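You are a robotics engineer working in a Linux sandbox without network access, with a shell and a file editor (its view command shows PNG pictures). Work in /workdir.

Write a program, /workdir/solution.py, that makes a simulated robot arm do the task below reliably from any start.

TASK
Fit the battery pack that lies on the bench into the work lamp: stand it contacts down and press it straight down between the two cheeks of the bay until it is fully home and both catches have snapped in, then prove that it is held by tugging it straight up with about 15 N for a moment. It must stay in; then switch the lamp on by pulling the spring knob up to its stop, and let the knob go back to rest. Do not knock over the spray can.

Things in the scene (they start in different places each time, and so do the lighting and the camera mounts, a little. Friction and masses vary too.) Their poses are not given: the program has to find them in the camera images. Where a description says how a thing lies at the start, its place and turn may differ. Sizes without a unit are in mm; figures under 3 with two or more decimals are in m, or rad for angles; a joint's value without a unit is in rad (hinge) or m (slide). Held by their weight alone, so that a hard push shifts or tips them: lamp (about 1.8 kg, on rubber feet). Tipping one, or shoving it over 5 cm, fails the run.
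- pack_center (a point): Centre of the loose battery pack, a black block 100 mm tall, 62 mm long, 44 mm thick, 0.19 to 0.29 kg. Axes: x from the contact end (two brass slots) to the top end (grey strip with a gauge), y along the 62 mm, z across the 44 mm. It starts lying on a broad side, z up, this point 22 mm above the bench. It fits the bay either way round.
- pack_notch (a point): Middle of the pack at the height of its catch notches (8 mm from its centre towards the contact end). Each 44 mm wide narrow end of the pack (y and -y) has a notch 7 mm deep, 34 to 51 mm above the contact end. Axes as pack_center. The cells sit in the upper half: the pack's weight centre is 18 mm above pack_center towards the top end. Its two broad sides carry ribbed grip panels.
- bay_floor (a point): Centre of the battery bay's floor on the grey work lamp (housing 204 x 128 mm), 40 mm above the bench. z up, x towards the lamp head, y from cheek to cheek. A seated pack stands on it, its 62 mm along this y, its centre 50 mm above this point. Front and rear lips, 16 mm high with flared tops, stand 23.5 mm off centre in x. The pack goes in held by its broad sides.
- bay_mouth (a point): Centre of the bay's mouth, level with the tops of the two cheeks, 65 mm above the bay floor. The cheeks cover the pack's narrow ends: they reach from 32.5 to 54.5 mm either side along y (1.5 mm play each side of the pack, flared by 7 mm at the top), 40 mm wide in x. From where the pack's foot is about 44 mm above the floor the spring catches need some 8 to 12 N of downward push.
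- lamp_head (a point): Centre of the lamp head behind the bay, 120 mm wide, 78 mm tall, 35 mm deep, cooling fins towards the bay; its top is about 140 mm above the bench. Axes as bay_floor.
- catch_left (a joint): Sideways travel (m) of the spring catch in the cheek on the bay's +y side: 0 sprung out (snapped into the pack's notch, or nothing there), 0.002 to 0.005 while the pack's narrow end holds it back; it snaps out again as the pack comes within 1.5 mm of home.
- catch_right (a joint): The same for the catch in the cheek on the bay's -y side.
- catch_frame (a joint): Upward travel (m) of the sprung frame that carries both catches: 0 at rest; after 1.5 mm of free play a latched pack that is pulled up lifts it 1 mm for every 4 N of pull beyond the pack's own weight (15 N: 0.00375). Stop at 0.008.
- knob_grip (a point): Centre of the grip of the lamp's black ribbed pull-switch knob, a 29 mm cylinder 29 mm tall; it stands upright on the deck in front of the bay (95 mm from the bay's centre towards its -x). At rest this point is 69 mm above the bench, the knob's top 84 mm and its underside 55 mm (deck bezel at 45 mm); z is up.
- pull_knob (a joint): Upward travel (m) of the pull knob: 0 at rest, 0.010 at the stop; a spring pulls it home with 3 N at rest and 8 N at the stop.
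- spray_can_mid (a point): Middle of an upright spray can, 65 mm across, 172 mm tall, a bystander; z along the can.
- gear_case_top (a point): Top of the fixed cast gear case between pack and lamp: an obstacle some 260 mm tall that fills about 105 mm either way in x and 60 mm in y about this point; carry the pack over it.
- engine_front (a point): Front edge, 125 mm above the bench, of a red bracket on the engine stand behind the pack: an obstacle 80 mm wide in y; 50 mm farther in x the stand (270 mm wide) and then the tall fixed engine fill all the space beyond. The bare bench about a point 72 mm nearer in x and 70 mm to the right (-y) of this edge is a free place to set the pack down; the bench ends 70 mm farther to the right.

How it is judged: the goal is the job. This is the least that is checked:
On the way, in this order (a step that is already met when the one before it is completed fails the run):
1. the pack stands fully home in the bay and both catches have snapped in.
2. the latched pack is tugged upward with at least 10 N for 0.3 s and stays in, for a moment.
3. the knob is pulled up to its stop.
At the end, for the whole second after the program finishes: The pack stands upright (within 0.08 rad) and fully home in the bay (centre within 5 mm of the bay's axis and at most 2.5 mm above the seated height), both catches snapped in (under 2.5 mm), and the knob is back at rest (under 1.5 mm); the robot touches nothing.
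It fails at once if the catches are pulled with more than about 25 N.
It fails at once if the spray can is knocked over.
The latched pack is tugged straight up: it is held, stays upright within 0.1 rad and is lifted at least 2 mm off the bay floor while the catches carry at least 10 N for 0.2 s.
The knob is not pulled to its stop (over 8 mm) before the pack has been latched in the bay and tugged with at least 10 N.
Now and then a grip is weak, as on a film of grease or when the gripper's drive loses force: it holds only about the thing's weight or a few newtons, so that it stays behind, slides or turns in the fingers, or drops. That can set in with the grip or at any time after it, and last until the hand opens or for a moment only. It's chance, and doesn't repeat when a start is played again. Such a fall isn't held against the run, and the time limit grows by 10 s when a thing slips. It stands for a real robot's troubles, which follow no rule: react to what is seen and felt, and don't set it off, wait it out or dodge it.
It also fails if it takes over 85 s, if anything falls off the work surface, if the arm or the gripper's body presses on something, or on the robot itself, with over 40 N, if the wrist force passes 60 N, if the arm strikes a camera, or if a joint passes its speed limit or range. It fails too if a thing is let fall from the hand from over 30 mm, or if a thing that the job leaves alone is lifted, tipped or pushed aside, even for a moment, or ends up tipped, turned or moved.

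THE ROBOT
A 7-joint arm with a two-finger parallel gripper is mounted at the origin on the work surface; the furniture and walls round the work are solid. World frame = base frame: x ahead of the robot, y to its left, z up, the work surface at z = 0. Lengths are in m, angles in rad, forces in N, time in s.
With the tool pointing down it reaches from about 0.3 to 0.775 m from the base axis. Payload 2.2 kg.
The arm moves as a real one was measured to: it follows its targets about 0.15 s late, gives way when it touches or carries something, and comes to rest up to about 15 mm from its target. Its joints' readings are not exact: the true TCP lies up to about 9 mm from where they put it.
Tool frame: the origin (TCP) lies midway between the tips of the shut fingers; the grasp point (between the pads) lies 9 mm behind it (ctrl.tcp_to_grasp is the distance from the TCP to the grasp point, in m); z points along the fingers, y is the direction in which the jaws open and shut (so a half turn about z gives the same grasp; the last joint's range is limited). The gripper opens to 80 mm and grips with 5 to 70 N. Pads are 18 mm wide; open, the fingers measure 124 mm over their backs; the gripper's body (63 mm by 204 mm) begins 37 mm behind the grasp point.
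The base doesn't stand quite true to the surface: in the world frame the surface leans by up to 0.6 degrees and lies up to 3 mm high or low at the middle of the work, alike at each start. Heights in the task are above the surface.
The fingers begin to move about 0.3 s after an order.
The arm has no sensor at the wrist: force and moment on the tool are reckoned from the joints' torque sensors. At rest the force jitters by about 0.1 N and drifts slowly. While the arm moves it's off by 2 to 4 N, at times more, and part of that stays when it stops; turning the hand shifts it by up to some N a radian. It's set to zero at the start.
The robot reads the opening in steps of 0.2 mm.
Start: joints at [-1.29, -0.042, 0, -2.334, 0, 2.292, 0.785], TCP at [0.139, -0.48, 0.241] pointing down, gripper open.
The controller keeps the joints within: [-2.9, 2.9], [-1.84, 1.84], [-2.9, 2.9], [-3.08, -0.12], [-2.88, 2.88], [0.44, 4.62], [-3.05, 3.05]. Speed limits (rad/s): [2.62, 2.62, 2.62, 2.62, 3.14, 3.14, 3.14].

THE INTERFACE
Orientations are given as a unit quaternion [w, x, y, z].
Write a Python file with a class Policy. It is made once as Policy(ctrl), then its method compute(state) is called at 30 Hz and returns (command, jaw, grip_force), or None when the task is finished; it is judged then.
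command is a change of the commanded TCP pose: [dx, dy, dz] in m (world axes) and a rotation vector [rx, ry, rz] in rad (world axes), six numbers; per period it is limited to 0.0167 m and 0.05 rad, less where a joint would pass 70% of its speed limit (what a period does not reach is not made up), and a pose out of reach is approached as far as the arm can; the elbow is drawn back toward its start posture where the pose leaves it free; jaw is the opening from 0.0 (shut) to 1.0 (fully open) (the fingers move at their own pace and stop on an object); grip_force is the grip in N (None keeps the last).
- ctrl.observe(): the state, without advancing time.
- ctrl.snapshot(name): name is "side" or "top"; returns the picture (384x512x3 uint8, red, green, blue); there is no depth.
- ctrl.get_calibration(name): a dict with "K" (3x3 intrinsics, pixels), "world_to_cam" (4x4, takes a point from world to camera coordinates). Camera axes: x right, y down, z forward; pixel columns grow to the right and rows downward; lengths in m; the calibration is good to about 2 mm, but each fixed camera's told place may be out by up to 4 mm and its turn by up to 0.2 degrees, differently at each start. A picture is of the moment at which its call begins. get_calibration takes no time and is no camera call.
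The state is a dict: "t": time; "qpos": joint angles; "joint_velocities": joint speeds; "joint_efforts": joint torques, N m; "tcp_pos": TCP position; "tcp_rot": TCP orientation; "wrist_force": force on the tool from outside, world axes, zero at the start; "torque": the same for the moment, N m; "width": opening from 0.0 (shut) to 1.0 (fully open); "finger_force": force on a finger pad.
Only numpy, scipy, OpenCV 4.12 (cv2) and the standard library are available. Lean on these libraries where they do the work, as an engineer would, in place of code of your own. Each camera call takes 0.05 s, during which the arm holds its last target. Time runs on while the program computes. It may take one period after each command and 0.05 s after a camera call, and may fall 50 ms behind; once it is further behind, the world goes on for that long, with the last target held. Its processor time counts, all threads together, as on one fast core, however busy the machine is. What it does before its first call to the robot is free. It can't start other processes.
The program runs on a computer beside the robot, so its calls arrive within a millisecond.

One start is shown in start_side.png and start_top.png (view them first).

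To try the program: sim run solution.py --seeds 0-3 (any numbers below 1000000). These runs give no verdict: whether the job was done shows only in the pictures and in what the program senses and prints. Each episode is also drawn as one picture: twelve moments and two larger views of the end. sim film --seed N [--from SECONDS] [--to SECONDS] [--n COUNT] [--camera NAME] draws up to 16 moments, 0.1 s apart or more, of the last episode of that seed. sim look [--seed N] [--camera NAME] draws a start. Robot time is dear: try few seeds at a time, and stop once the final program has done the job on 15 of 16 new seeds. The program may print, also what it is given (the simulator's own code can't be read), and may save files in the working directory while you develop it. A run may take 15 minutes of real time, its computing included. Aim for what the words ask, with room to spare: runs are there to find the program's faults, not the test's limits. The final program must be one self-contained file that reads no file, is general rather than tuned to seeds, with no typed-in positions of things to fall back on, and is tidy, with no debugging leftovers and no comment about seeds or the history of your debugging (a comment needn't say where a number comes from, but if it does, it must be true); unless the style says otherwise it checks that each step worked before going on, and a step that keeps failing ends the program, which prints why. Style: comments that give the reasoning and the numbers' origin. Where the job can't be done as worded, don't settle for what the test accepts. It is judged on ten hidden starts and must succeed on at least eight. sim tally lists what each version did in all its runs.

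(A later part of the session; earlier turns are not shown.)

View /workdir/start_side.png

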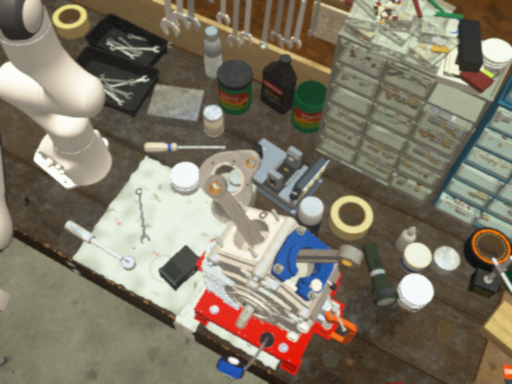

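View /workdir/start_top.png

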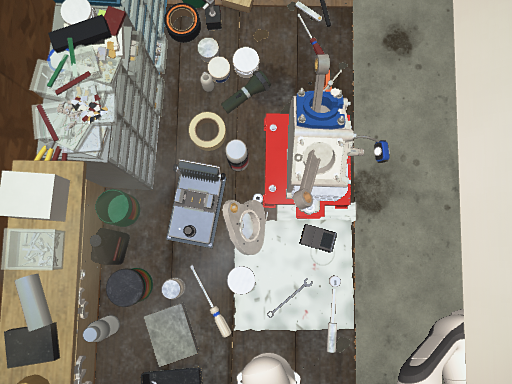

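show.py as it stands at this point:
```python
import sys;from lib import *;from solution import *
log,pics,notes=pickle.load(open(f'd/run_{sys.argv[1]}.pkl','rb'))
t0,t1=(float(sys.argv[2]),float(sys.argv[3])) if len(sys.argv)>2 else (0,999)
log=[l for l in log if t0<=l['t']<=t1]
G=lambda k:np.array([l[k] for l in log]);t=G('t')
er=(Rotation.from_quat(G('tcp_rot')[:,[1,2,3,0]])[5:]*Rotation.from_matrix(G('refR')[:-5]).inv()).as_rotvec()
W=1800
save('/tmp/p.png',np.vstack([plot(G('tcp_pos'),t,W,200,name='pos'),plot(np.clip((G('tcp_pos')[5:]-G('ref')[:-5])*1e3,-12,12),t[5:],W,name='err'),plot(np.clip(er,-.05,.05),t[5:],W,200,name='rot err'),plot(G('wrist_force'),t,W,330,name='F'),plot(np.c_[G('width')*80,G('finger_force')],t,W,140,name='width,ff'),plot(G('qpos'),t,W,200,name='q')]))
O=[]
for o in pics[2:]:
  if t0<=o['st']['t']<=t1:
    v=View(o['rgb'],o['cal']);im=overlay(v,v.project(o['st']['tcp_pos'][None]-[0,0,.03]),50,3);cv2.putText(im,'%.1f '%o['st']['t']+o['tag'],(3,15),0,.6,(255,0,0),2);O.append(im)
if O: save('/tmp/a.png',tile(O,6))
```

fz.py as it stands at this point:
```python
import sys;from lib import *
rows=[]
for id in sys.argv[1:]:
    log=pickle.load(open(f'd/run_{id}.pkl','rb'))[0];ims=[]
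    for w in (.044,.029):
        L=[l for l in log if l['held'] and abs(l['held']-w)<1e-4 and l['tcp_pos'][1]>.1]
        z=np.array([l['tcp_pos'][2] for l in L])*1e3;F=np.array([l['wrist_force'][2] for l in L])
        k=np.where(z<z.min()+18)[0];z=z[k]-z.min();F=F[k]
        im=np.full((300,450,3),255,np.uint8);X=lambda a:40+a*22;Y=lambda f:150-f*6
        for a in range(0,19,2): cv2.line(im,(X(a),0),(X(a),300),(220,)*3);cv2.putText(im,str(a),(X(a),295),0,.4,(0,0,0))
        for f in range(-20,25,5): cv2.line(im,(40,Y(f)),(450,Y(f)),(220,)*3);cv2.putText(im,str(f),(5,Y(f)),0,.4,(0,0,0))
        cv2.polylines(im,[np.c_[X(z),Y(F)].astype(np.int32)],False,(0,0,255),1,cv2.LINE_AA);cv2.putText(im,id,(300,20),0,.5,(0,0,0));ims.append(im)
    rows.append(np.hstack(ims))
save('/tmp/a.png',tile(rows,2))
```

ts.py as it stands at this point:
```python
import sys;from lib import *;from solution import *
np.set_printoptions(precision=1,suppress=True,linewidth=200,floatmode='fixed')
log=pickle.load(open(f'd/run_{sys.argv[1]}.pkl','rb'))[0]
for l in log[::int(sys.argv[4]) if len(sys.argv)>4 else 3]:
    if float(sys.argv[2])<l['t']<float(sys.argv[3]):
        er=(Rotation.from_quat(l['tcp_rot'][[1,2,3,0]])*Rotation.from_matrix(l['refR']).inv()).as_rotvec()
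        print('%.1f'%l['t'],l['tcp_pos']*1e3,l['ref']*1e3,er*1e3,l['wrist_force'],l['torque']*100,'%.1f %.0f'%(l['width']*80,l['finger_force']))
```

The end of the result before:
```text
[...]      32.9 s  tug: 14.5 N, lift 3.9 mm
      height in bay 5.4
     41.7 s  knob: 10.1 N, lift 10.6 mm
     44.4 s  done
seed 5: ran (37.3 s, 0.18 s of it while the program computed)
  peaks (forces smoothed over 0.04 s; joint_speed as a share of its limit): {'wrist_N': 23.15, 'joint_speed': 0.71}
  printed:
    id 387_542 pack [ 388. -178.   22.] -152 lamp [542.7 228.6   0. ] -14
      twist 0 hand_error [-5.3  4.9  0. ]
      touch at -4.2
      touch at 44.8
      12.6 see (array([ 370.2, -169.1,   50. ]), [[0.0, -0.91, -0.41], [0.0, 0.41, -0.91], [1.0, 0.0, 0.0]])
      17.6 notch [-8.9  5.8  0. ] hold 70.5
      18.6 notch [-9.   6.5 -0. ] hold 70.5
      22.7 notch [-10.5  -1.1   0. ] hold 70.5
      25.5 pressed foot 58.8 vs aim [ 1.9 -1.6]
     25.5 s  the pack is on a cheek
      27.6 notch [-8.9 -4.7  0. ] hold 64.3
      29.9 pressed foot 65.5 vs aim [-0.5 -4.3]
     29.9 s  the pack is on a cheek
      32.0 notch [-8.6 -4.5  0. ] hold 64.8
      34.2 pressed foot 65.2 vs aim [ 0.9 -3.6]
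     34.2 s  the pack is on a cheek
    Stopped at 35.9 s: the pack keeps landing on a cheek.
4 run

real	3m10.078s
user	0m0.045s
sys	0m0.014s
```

```bash
cd /workdir; python3 show.py 387_542 20 40; cp /tmp/a.png /tmp/b.png; python3 fz.py 412_520 389_477 396_463; python3 ts.py 387_542 22.5 30.5 5; python3 ts.py 389_477 27 40 8
```

View /tmp/b.png

View /tmp/a.png

```text
22.6 [550.7 224.0 209.8] [548.0 223.6 205.5] [-0.8 -4.8 25.7] [ 1.1 -5.6 -1.6] [-173.6  -21.7  118.7] 43.3 60
22.8 [549.8 223.6 208.3] [548.0 223.6 205.5] [-4.6 -5.5 12.3] [ 1.0 -5.0 -1.7] [-154.8  -18.1  104.4] 43.3 60
23.0 [549.3 223.3 207.4] [548.3 224.4 204.5] [-5.9 -5.3  8.3] [ 1.4 -5.0 -1.8] [-152.7  -30.0  106.0] 43.3 60
23.2 [548.7 223.1 206.4] [549.6 227.2 200.5] [-7.5 -5.4  5.2] [ 1.3 -5.6 -1.9] [-165.8  -33.8  116.5] 43.3 60
23.3 [547.4 224.7 204.6] [551.0 230.0 196.5] [-8.2 -6.9  3.7] [ 0.9 -5.5 -1.3] [-169.4  -14.6  114.5] 43.3 60
23.5 [547.0 227.5 200.7] [551.3 230.8 195.5] [-7.9 -8.3  3.3] [ 0.7 -5.5 -0.7] [-179.5    8.1  116.5] 43.3 60
23.7 [547.6 228.1 196.0] [551.3 230.8 195.5] [-7.4 -8.1  2.3] [ 0.4 -6.2 -1.9] [-191.2    0.6  124.6] 43.3 60
23.8 [548.3 228.1 194.9] [551.3 230.8 195.5] [-4.6 -7.5 -2.2] [ 0.6 -7.3 -2.0] [-221.6   -6.1  146.1] 43.3 60
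24.0 [549.8 229.5 195.8] [551.3 230.8 189.7] [-0.6 -9.1 -5.6] [ 0.5 -6.9 -1.8] [-208.9  -10.3  140.7] 43.3 60
24.2 [549.7 230.1 191.7] [551.3 230.8 183.8] [-0.9 -3.2 -7.2] [-0.5 -7.9 -1.2] [-243.0   28.3  153.0] 43.3 60
24.3 [550.3 230.5 184.5] [551.3 230.8 178.0] [-1.6  1.4 -8.2] [ 0.0 -7.1 -2.0] [-216.6    6.5  143.2] 43.3 60
24.5 [551.2 230.9 178.3] [551.3 230.8 172.2] [-1.4  2.3 -8.8] [-0.3 -6.3 -2.1] [-191.3   13.0  123.9] 43.3 60
24.7 [551.8 231.1 172.9] [551.3 230.8 166.3] [-1.5  2.3 -9.1] [-0.6 -8.9 -0.2] [-266.4    6.5  140.6] 43.3 60
24.8 [552.5 229.3 170.4] [551.3 230.8 160.5] [ -3.3   3.3 -11.9] [-0.9 -8.4  2.3] [-226.6    6.0  136.2] 43.3 60
25.0 [552.5 229.4 170.2] [551.3 230.8 154.7] [ -4.1   2.8 -11.5] [ -2.6 -10.1   7.5] [-262.2   44.6  138.7] 43.3 60
25.2 [552.5 229.2 169.8] [551.3 230.8 150.0] [-4.6  2.0 -9.9] [ -3.7 -11.6  13.5] [-288.4   72.9  150.3] 43.3 60
25.3 [552.6 228.9 169.5] [551.3 230.8 148.2] [-3.7  0.9 -5.3] [ -5.4 -12.5  18.2] [-298.8  117.3  148.8] 43.3 60
25.5 [552.8 228.8 169.3] [551.3 230.8 150.2] [-2.2  0.6 -2.0] [ -5.6 -13.1  20.0] [-310.5  121.0  147.5] 43.3 60
25.7 [552.9 228.7 169.4] [551.3 230.8 156.1] [-1.2  0.2 -0.6] [ -4.8 -12.7  16.9] [-312.0  106.6  144.6] 43.3 60
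25.8 [552.9 228.9 169.7] [551.3 230.8 161.9] [-1.0 -0.2 -0.5] [ -3.5 -11.9  11.9] [-304.4   71.4  138.2] 43.3 60
26.0 [553.0 229.0 170.1] [551.3 230.8 167.1] [-0.8 -0.7 -0.9] [ -2.0 -11.1   6.7] [-294.6   26.9  136.8] 43.3 60
26.2 [553.0 229.2 170.4] [551.3 230.8 170.3] [-0.6 -1.2 -1.1] [ -1.1 -10.7   3.2] [-294.1    5.2  137.7] 43.3 60
26.3 [553.0 229.3 170.6] [551.3 230.8 172.0] [-0.3 -1.4 -1.2] [ -0.2 -10.4   0.8] [-289.5  -19.7  138.8] 43.3 60
26.5 [553.0 229.3 170.7] [553.0 229.3 170.7] [ 0.0 -1.4 -1.1] [ 0.4 -9.9 -0.3] [-282.0  -30.9  133.7] 43.3 60
26.7 [553.2 228.9 170.7] [552.8 229.5 173.7] [ 1.9 -0.6  0.0] [ 0.1 -8.7 -1.1] [-245.7  -23.9  135.4] 43.3 60
26.8 [553.4 229.1 171.0] [552.0 230.2 185.1] [ 2.6 -1.1  0.6] [-0.3 -9.0 -2.4] [-258.6  -11.8  129.7] 43.3 60
27.0 [556.0 232.0 177.7] [551.4 230.7 193.4] [  8.0 -12.7   2.0] [ 1.4 -7.0 -3.8] [-200.3  -62.5  129.8] 43.3 60
27.2 [557.5 236.7 190.0] [551.3 230.8 194.3] [ 16.8 -28.6   5.1] [ 2.7 -5.7 -3.2] [-173.0 -108.6  131.0] 43.3 60
27.3 [555.4 235.0 194.6] [551.3 230.8 194.3] [ 12.4 -21.5   4.2] [ 1.5 -6.3 -2.5] [-193.1  -55.6  134.1] 43.3 60
27.5 [553.5 232.0 193.6] [551.3 230.8 194.3] [ 6.2 -9.7  1.0] [ 1.4 -6.3 -2.5] [-190.6  -38.0  130.4] 43.3 60
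27.8 [551.8 231.1 192.8] [551.3 230.9 194.2] [ 2.2 -1.7  1.0] [ 1.4 -6.0 -2.5] [-179.3  -48.8  131.1] 43.3 60
27.9 [551.4 231.1 192.9] [550.6 232.3 192.1] [ 1.4 -0.7  1.3] [ 1.3 -6.1 -2.6] [-182.9  -43.8  130.0] 43.3 60
28.1 [550.8 232.0 192.9] [549.8 234.1 189.6] [0.8 0.1 3.2] [ 1.5 -6.5 -2.6] [-191.8  -47.6  134.7] 43.3 60
28.3 [549.7 234.1 192.9] [549.7 234.3 189.3] [0.4 0.8 7.1] [ 1.5 -6.2 -3.4] [-183.0  -70.9  138.6] 43.3 60
28.4 [549.5 234.2 192.7] [549.7 234.3 189.3] [-0.3  1.0  7.6] [ 1.5 -6.5 -2.9] [-190.8  -57.8  140.6] 43.3 60
28.6 [549.0 233.3 191.8] [549.7 234.3 187.0] [-1.2  2.7  6.2] [ 1.1 -5.9 -2.5] [-174.5  -39.5  122.7] 43.3 60
28.8 [547.9 233.1 190.2] [549.7 234.3 181.2] [-2.0  6.1  5.7] [ 1.2 -5.8 -2.0] [-173.7  -40.4  125.5] 43.3 60
28.9 [546.2 232.8 184.7] [549.7 234.3 175.3] [-5.3 15.0  5.8] [ 0.4 -5.9 -2.4] [-172.6  -21.1  122.0] 43.3 60
29.1 [545.0 232.3 178.4] [549.7 234.3 169.5] [-8.8 23.7  5.5] [ 0.7 -6.3 -2.7] [-181.3  -29.2  133.4] 43.3 60
29.3 [546.6 232.8 173.2] [549.7 234.3 163.7] [-6.9 19.5  5.0] [ 0.1 -8.0  1.5] [-243.4   -1.0  122.9] 43.3 60
29.4 [548.2 230.9 170.8] [549.7 234.3 157.8] [-6.6 15.8  1.3] [-2.6 -9.3  5.5] [-253.7   69.8  128.8] 43.3 60
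29.6 [548.4 230.6 170.2] [549.7 234.3 153.7] [-5.5 13.0  0.8] [ -6.1 -11.3  14.0] [-289.3  162.0  133.3] 43.3 60
29.8 [548.3 230.4 169.9] [549.7 234.3 152.0] [-3.8  8.7  0.5] [ -7.7 -12.0  16.7] [-302.8  208.1  137.6] 43.3 60
29.9 [548.0 230.2 169.7] [549.7 234.3 155.1] [-1.7  3.6  0.4] [ -7.9 -12.4  17.9] [-313.0  221.7  141.5] 43.3 60
30.1 [548.0 230.3 169.9] [549.7 234.3 161.0] [-0.8  1.1  0.6] [ -6.4 -11.5  13.3] [-306.0  186.5  136.7] 43.3 60
30.3 [548.3 230.3 170.3] [549.7 234.3 166.7] [-0.4 -0.4  0.5] [ -4.5 -10.6   7.9] [-292.9  134.1  126.9] 43.3 60
30.4 [548.8 230.3 170.6] [549.7 234.3 170.6] [ 0.2 -2.4  0.3] [-2.4 -9.6  3.4] [-277.4   77.8  123.3] 43.3 60
27.2 [487.9 240.1 110.7] [488.3 237.8 101.1] [-1.0 -3.2  1.7] [-6.2 -3.4 13.7] [-107.6  120.7   -8.3] 43.3 60
27.5 [488.2 239.9 111.1] [488.3 237.8 109.5] [ 0.8 -3.1 -2.1] [-6.4 -3.7  5.7] [-100.6  119.2    3.5] 43.3 60
27.7 [488.3 239.9 111.3] [488.3 237.8 113.4] [ 1.3 -3.3 -3.3] [-6.3 -4.1  0.7] [-97.9 120.5   7.0] 43.3 60
28.0 [488.4 239.9 111.4] [488.3 237.8 114.3] [ 1.3 -3.5 -3.6] [-6.2 -4.3 -0.8] [-96.5 117.6   8.4] 43.3 60
28.3 [488.6 240.3 111.8] [488.3 237.8 114.3] [ 2.2 -4.0 -4.5] [-2.8 -2.7 -3.1] [-28.3  31.2   5.4] 46.7 0
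28.5 [489.8 241.0 112.7] [488.3 237.8 114.3] [ 3.9 -6.1 -5.5] [-1.8 -2.4 -3.0] [-27.9  17.3   5.5] 59.9 0
28.8 [489.9 241.2 112.9] [488.3 237.8 114.3] [ 3.8 -6.7 -5.1] [-1.9 -2.2 -2.9] [-23.3  16.6   4.8] 59.9 0
29.1 [490.2 241.5 113.2] [488.3 237.8 114.3] [ 3.8 -7.5 -4.8] [-1.7 -2.3 -3.1] [-26.3  17.1   3.0] 56.7 0
29.3 [489.1 242.4 113.6] [488.3 237.8 114.3] [ 2.5 -4.6 -2.6] [-2.1 -2.2 -5.0] [-22.3  17.0   5.2] 43.5 60
29.6 [488.9 241.8 113.3] [488.3 237.8 106.2] [ 1.3 -2.7 -2.2] [-2.9 -1.8 -1.8] [-15.8  47.1  -1.7] 43.8 5
29.9 [487.2 239.9 107.2] [488.3 237.8  96.8] [-3.8  7.2 -0.3] [-1.4 -1.5 -0.2] [-11.3  -5.5   2.9] 44.0 5
30.1 [486.7 239.3  99.7] [488.3 237.8  87.9] [-7.6 15.6  0.4] [-1.3 -3.0  4.0] [-27.5  -4.1   4.3] 44.0 5
30.4 [488.1 240.1  99.4] [488.3 237.8  81.6] [-4.5  9.2  0.7] [-4.7 -4.8 11.6] [-53.8  71.6  -3.3] 43.8 5
30.7 [488.2 240.3  99.2] [488.3 237.8  83.3] [-2.9  6.2  0.8] [-8.0 -6.1 18.7] [-78.0 147.3  -2.1] 43.8 5
30.9 [488.4 240.5  99.4] [488.3 237.8  92.6] [-2.2  5.1  0.6] [-6.7 -5.3 12.2] [-61.0 117.2  -2.3] 43.8 5
31.2 [488.5 240.6  99.7] [488.3 237.8 102.0] [-2.1  4.6  0.5] [-4.2 -4.0  3.3] [-39.2  63.9  -3.2] 43.8 5
31.5 [488.8 241.5 101.2] [488.3 237.8 111.3] [-0.8  2.1  1.4] [-3.7 -2.1 -2.0] [-13.7  60.9  -1.6] 43.8 5
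31.7 [490.0 244.7 109.8] [488.3 237.8 120.6] [  6.9 -10.5   2.9] [-5.7 -2.1 -1.7] [ -8.6 109.2  -2.1] 44.0 5
32.0 [490.4 244.9 118.9] [488.3 237.8 130.0] [  9.3 -16.6   2.9] [-4.6 -1.3 -2.6] [-6.9 93.6 -1.6] 44.0 5
32.3 [490.2 243.2 128.8] [488.3 237.8 139.3] [  6.2 -13.7   0.7] [-4.2 -1.5 -3.6] [-15.2  69.0   3.8] 44.0 5
32.5 [490.4 242.7 138.2] [488.3 237.8 141.6] [ 2.3 -7.8  0.0] [-5.1 -2.6 -3.0] [-25.7  61.9   8.1] 43.8 5
32.8 [490.9 242.1 139.6] [488.3 237.8 141.6] [ 0.8 -5.7 -1.1] [-3.6 -3.3 -2.5] [-27.7  27.5  10.0] 52.8 0
33.1 [492.1 243.4 141.4] [491.0 241.8 143.5] [ 0.6 -6.0  0.2] [-3.0 -2.0 -1.7] [-18.6  22.5   9.7] 59.9 0
33.3 [494.5 245.5 147.4] [489.3 240.9 182.3] [-2.1 -1.6  1.6] [-2.5 -2.2 -3.4] [-19.9  19.2   7.1] 59.9 0
33.6 [495.7 244.2 191.5] [488.2 240.3 206.7] [-3.9 -0.3 -3.3] [-2.8 -2.0 -2.4] [-22.4  22.8   7.7] 59.9 0
34.0 [485.6 239.3 209.6] [488.2 240.3 205.8] [-8.0 10.7 -4.4] [-2.2 -1.3 -2.9] [-18.1  16.6   7.7] 59.9 0
34.2 [483.1 237.9 205.7] [488.2 240.3 193.1] [-10.3  19.2  -1.6] [-1.3 -1.0 -2.2] [-12.8   7.4   4.1] 59.9 0
34.5 [484.1 238.6 189.7] [488.2 240.3 177.2] [-8.0 18.5  0.5] [-1.1 -0.8 -2.9] [-16.5   8.4   3.3] 59.9 0
34.8 [487.6 240.3 171.6] [488.2 240.3 161.4] [-1.8  7.6  0.8] [-1.0 -1.5 -2.3] [-14.9   9.8   2.5] 59.9 0
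35.0 [488.3 240.6 157.3] [488.2 240.3 145.5] [1.5 1.9 0.6] [-2.2 -2.6 -3.3] [-29.4  18.3   5.6] 59.9 0
35.3 [487.9 240.4 141.8] [488.2 240.3 129.6] [2.7 0.6 0.4] [-3.1 -2.7 -1.6] [-23.5  21.4   9.7] 59.9 0
35.6 [488.0 240.5 125.7] [488.2 240.3 116.9] [3.2 1.0 0.1] [-2.1 -2.4 -1.2] [-19.9  15.3   5.0] 59.9 0
35.8 [488.3 240.5 115.4] [488.2 240.3 115.7] [ 3.6  0.7 -0.2] [-0.6 -3.0 -0.8] [-18.6   4.6   0.1] 59.9 0
36.1 [488.5 240.6 115.4] [488.2 240.3 115.7] [ 4.1 -0.3 -0.3] [-0.7 -3.0 -0.7] [-21.0   4.8  -0.6] 59.9 0
36.4 [488.5 240.6 115.4] [488.2 240.3 115.7] [ 4.1 -0.3 -0.2] [-1.0 -2.9 -0.7] [-20.3   7.4  -0.8] 59.9 0
36.6 [488.4 240.8 115.4] [488.2 240.3 115.7] [ 3.8 -0.4  0.3] [-0.9 -3.0 -0.6] [-21.3   8.3  -1.9] 59.9 0
36.9 [488.3 241.1 115.4] [488.2 240.3 115.7] [ 3.5 -0.6  1.1] [-1.5 -3.8  0.2] [-38.5   9.9   0.2] 43.5 60
37.2 [488.3 241.0 115.4] [488.2 240.3 111.1] [ 3.1 -0.8  1.1] [-0.1 -3.0 -0.3] [-20.0 -12.9  -1.8] 43.5 32
37.4 [488.2 241.0 114.1] [488.2 240.3 101.7] [ 2.5 -0.5  1.3] [-0.3 -3.3  2.8] [-25.5  -7.9  -5.5] 43.5 32
37.7 [487.9 240.8 103.8] [488.2 240.3  92.4] [1.9 0.3 1.2] [-0.7 -3.2  1.2] [-27.3  -7.6  -2.9] 43.5 32
38.0 [488.0 241.0  99.3] [488.2 240.3  84.5] [ 2.1 -0.7  1.5] [-4.9 -4.6  9.3] [-55.9  76.9   1.3] 43.5 32
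38.2 [487.9 240.9  99.2] [488.2 240.3  79.5] [ 1.7 -0.5  1.7] [-6.1 -5.4 15.1] [-69.7 104.2  -0.6] 43.5 32
38.5 [487.9 240.9  99.1] [488.2 240.3  81.8] [ 1.3 -0.6  1.8] [-6.7 -5.8 17.7] [-74.8 117.0  -2.5] 43.5 32
38.8 [487.9 241.0  99.2] [488.2 240.3  91.1] [ 1.2 -0.8  2.0] [-5.6 -5.3 13.6] [-61.9  94.0  -2.7] 43.5 32
39.0 [488.0 241.0  99.4] [488.2 240.3 100.5] [ 1.3 -1.3  2.0] [-3.9 -4.5  5.2] [-45.1  59.1  -3.2] 43.5 32
39.3 [488.2 241.2  99.8] [488.2 240.3 109.8] [ 1.5 -2.0  2.2] [-2.6 -3.6 -2.6] [-32.4  38.0  -1.3] 43.5 32
39.6 [488.8 242.8 102.4] [488.2 240.3 115.1] [ 3.5 -6.2  4.4] [-5.1 -2.9 -4.0] [-21.9  90.7  -5.2] 43.5 32
39.8 [488.9 243.3 107.6] [488.2 240.3 119.4] [ 3.8 -6.9  5.2] [-4.5 -2.8 -3.7] [-14.6  75.2  -3.3] 43.5 32
```

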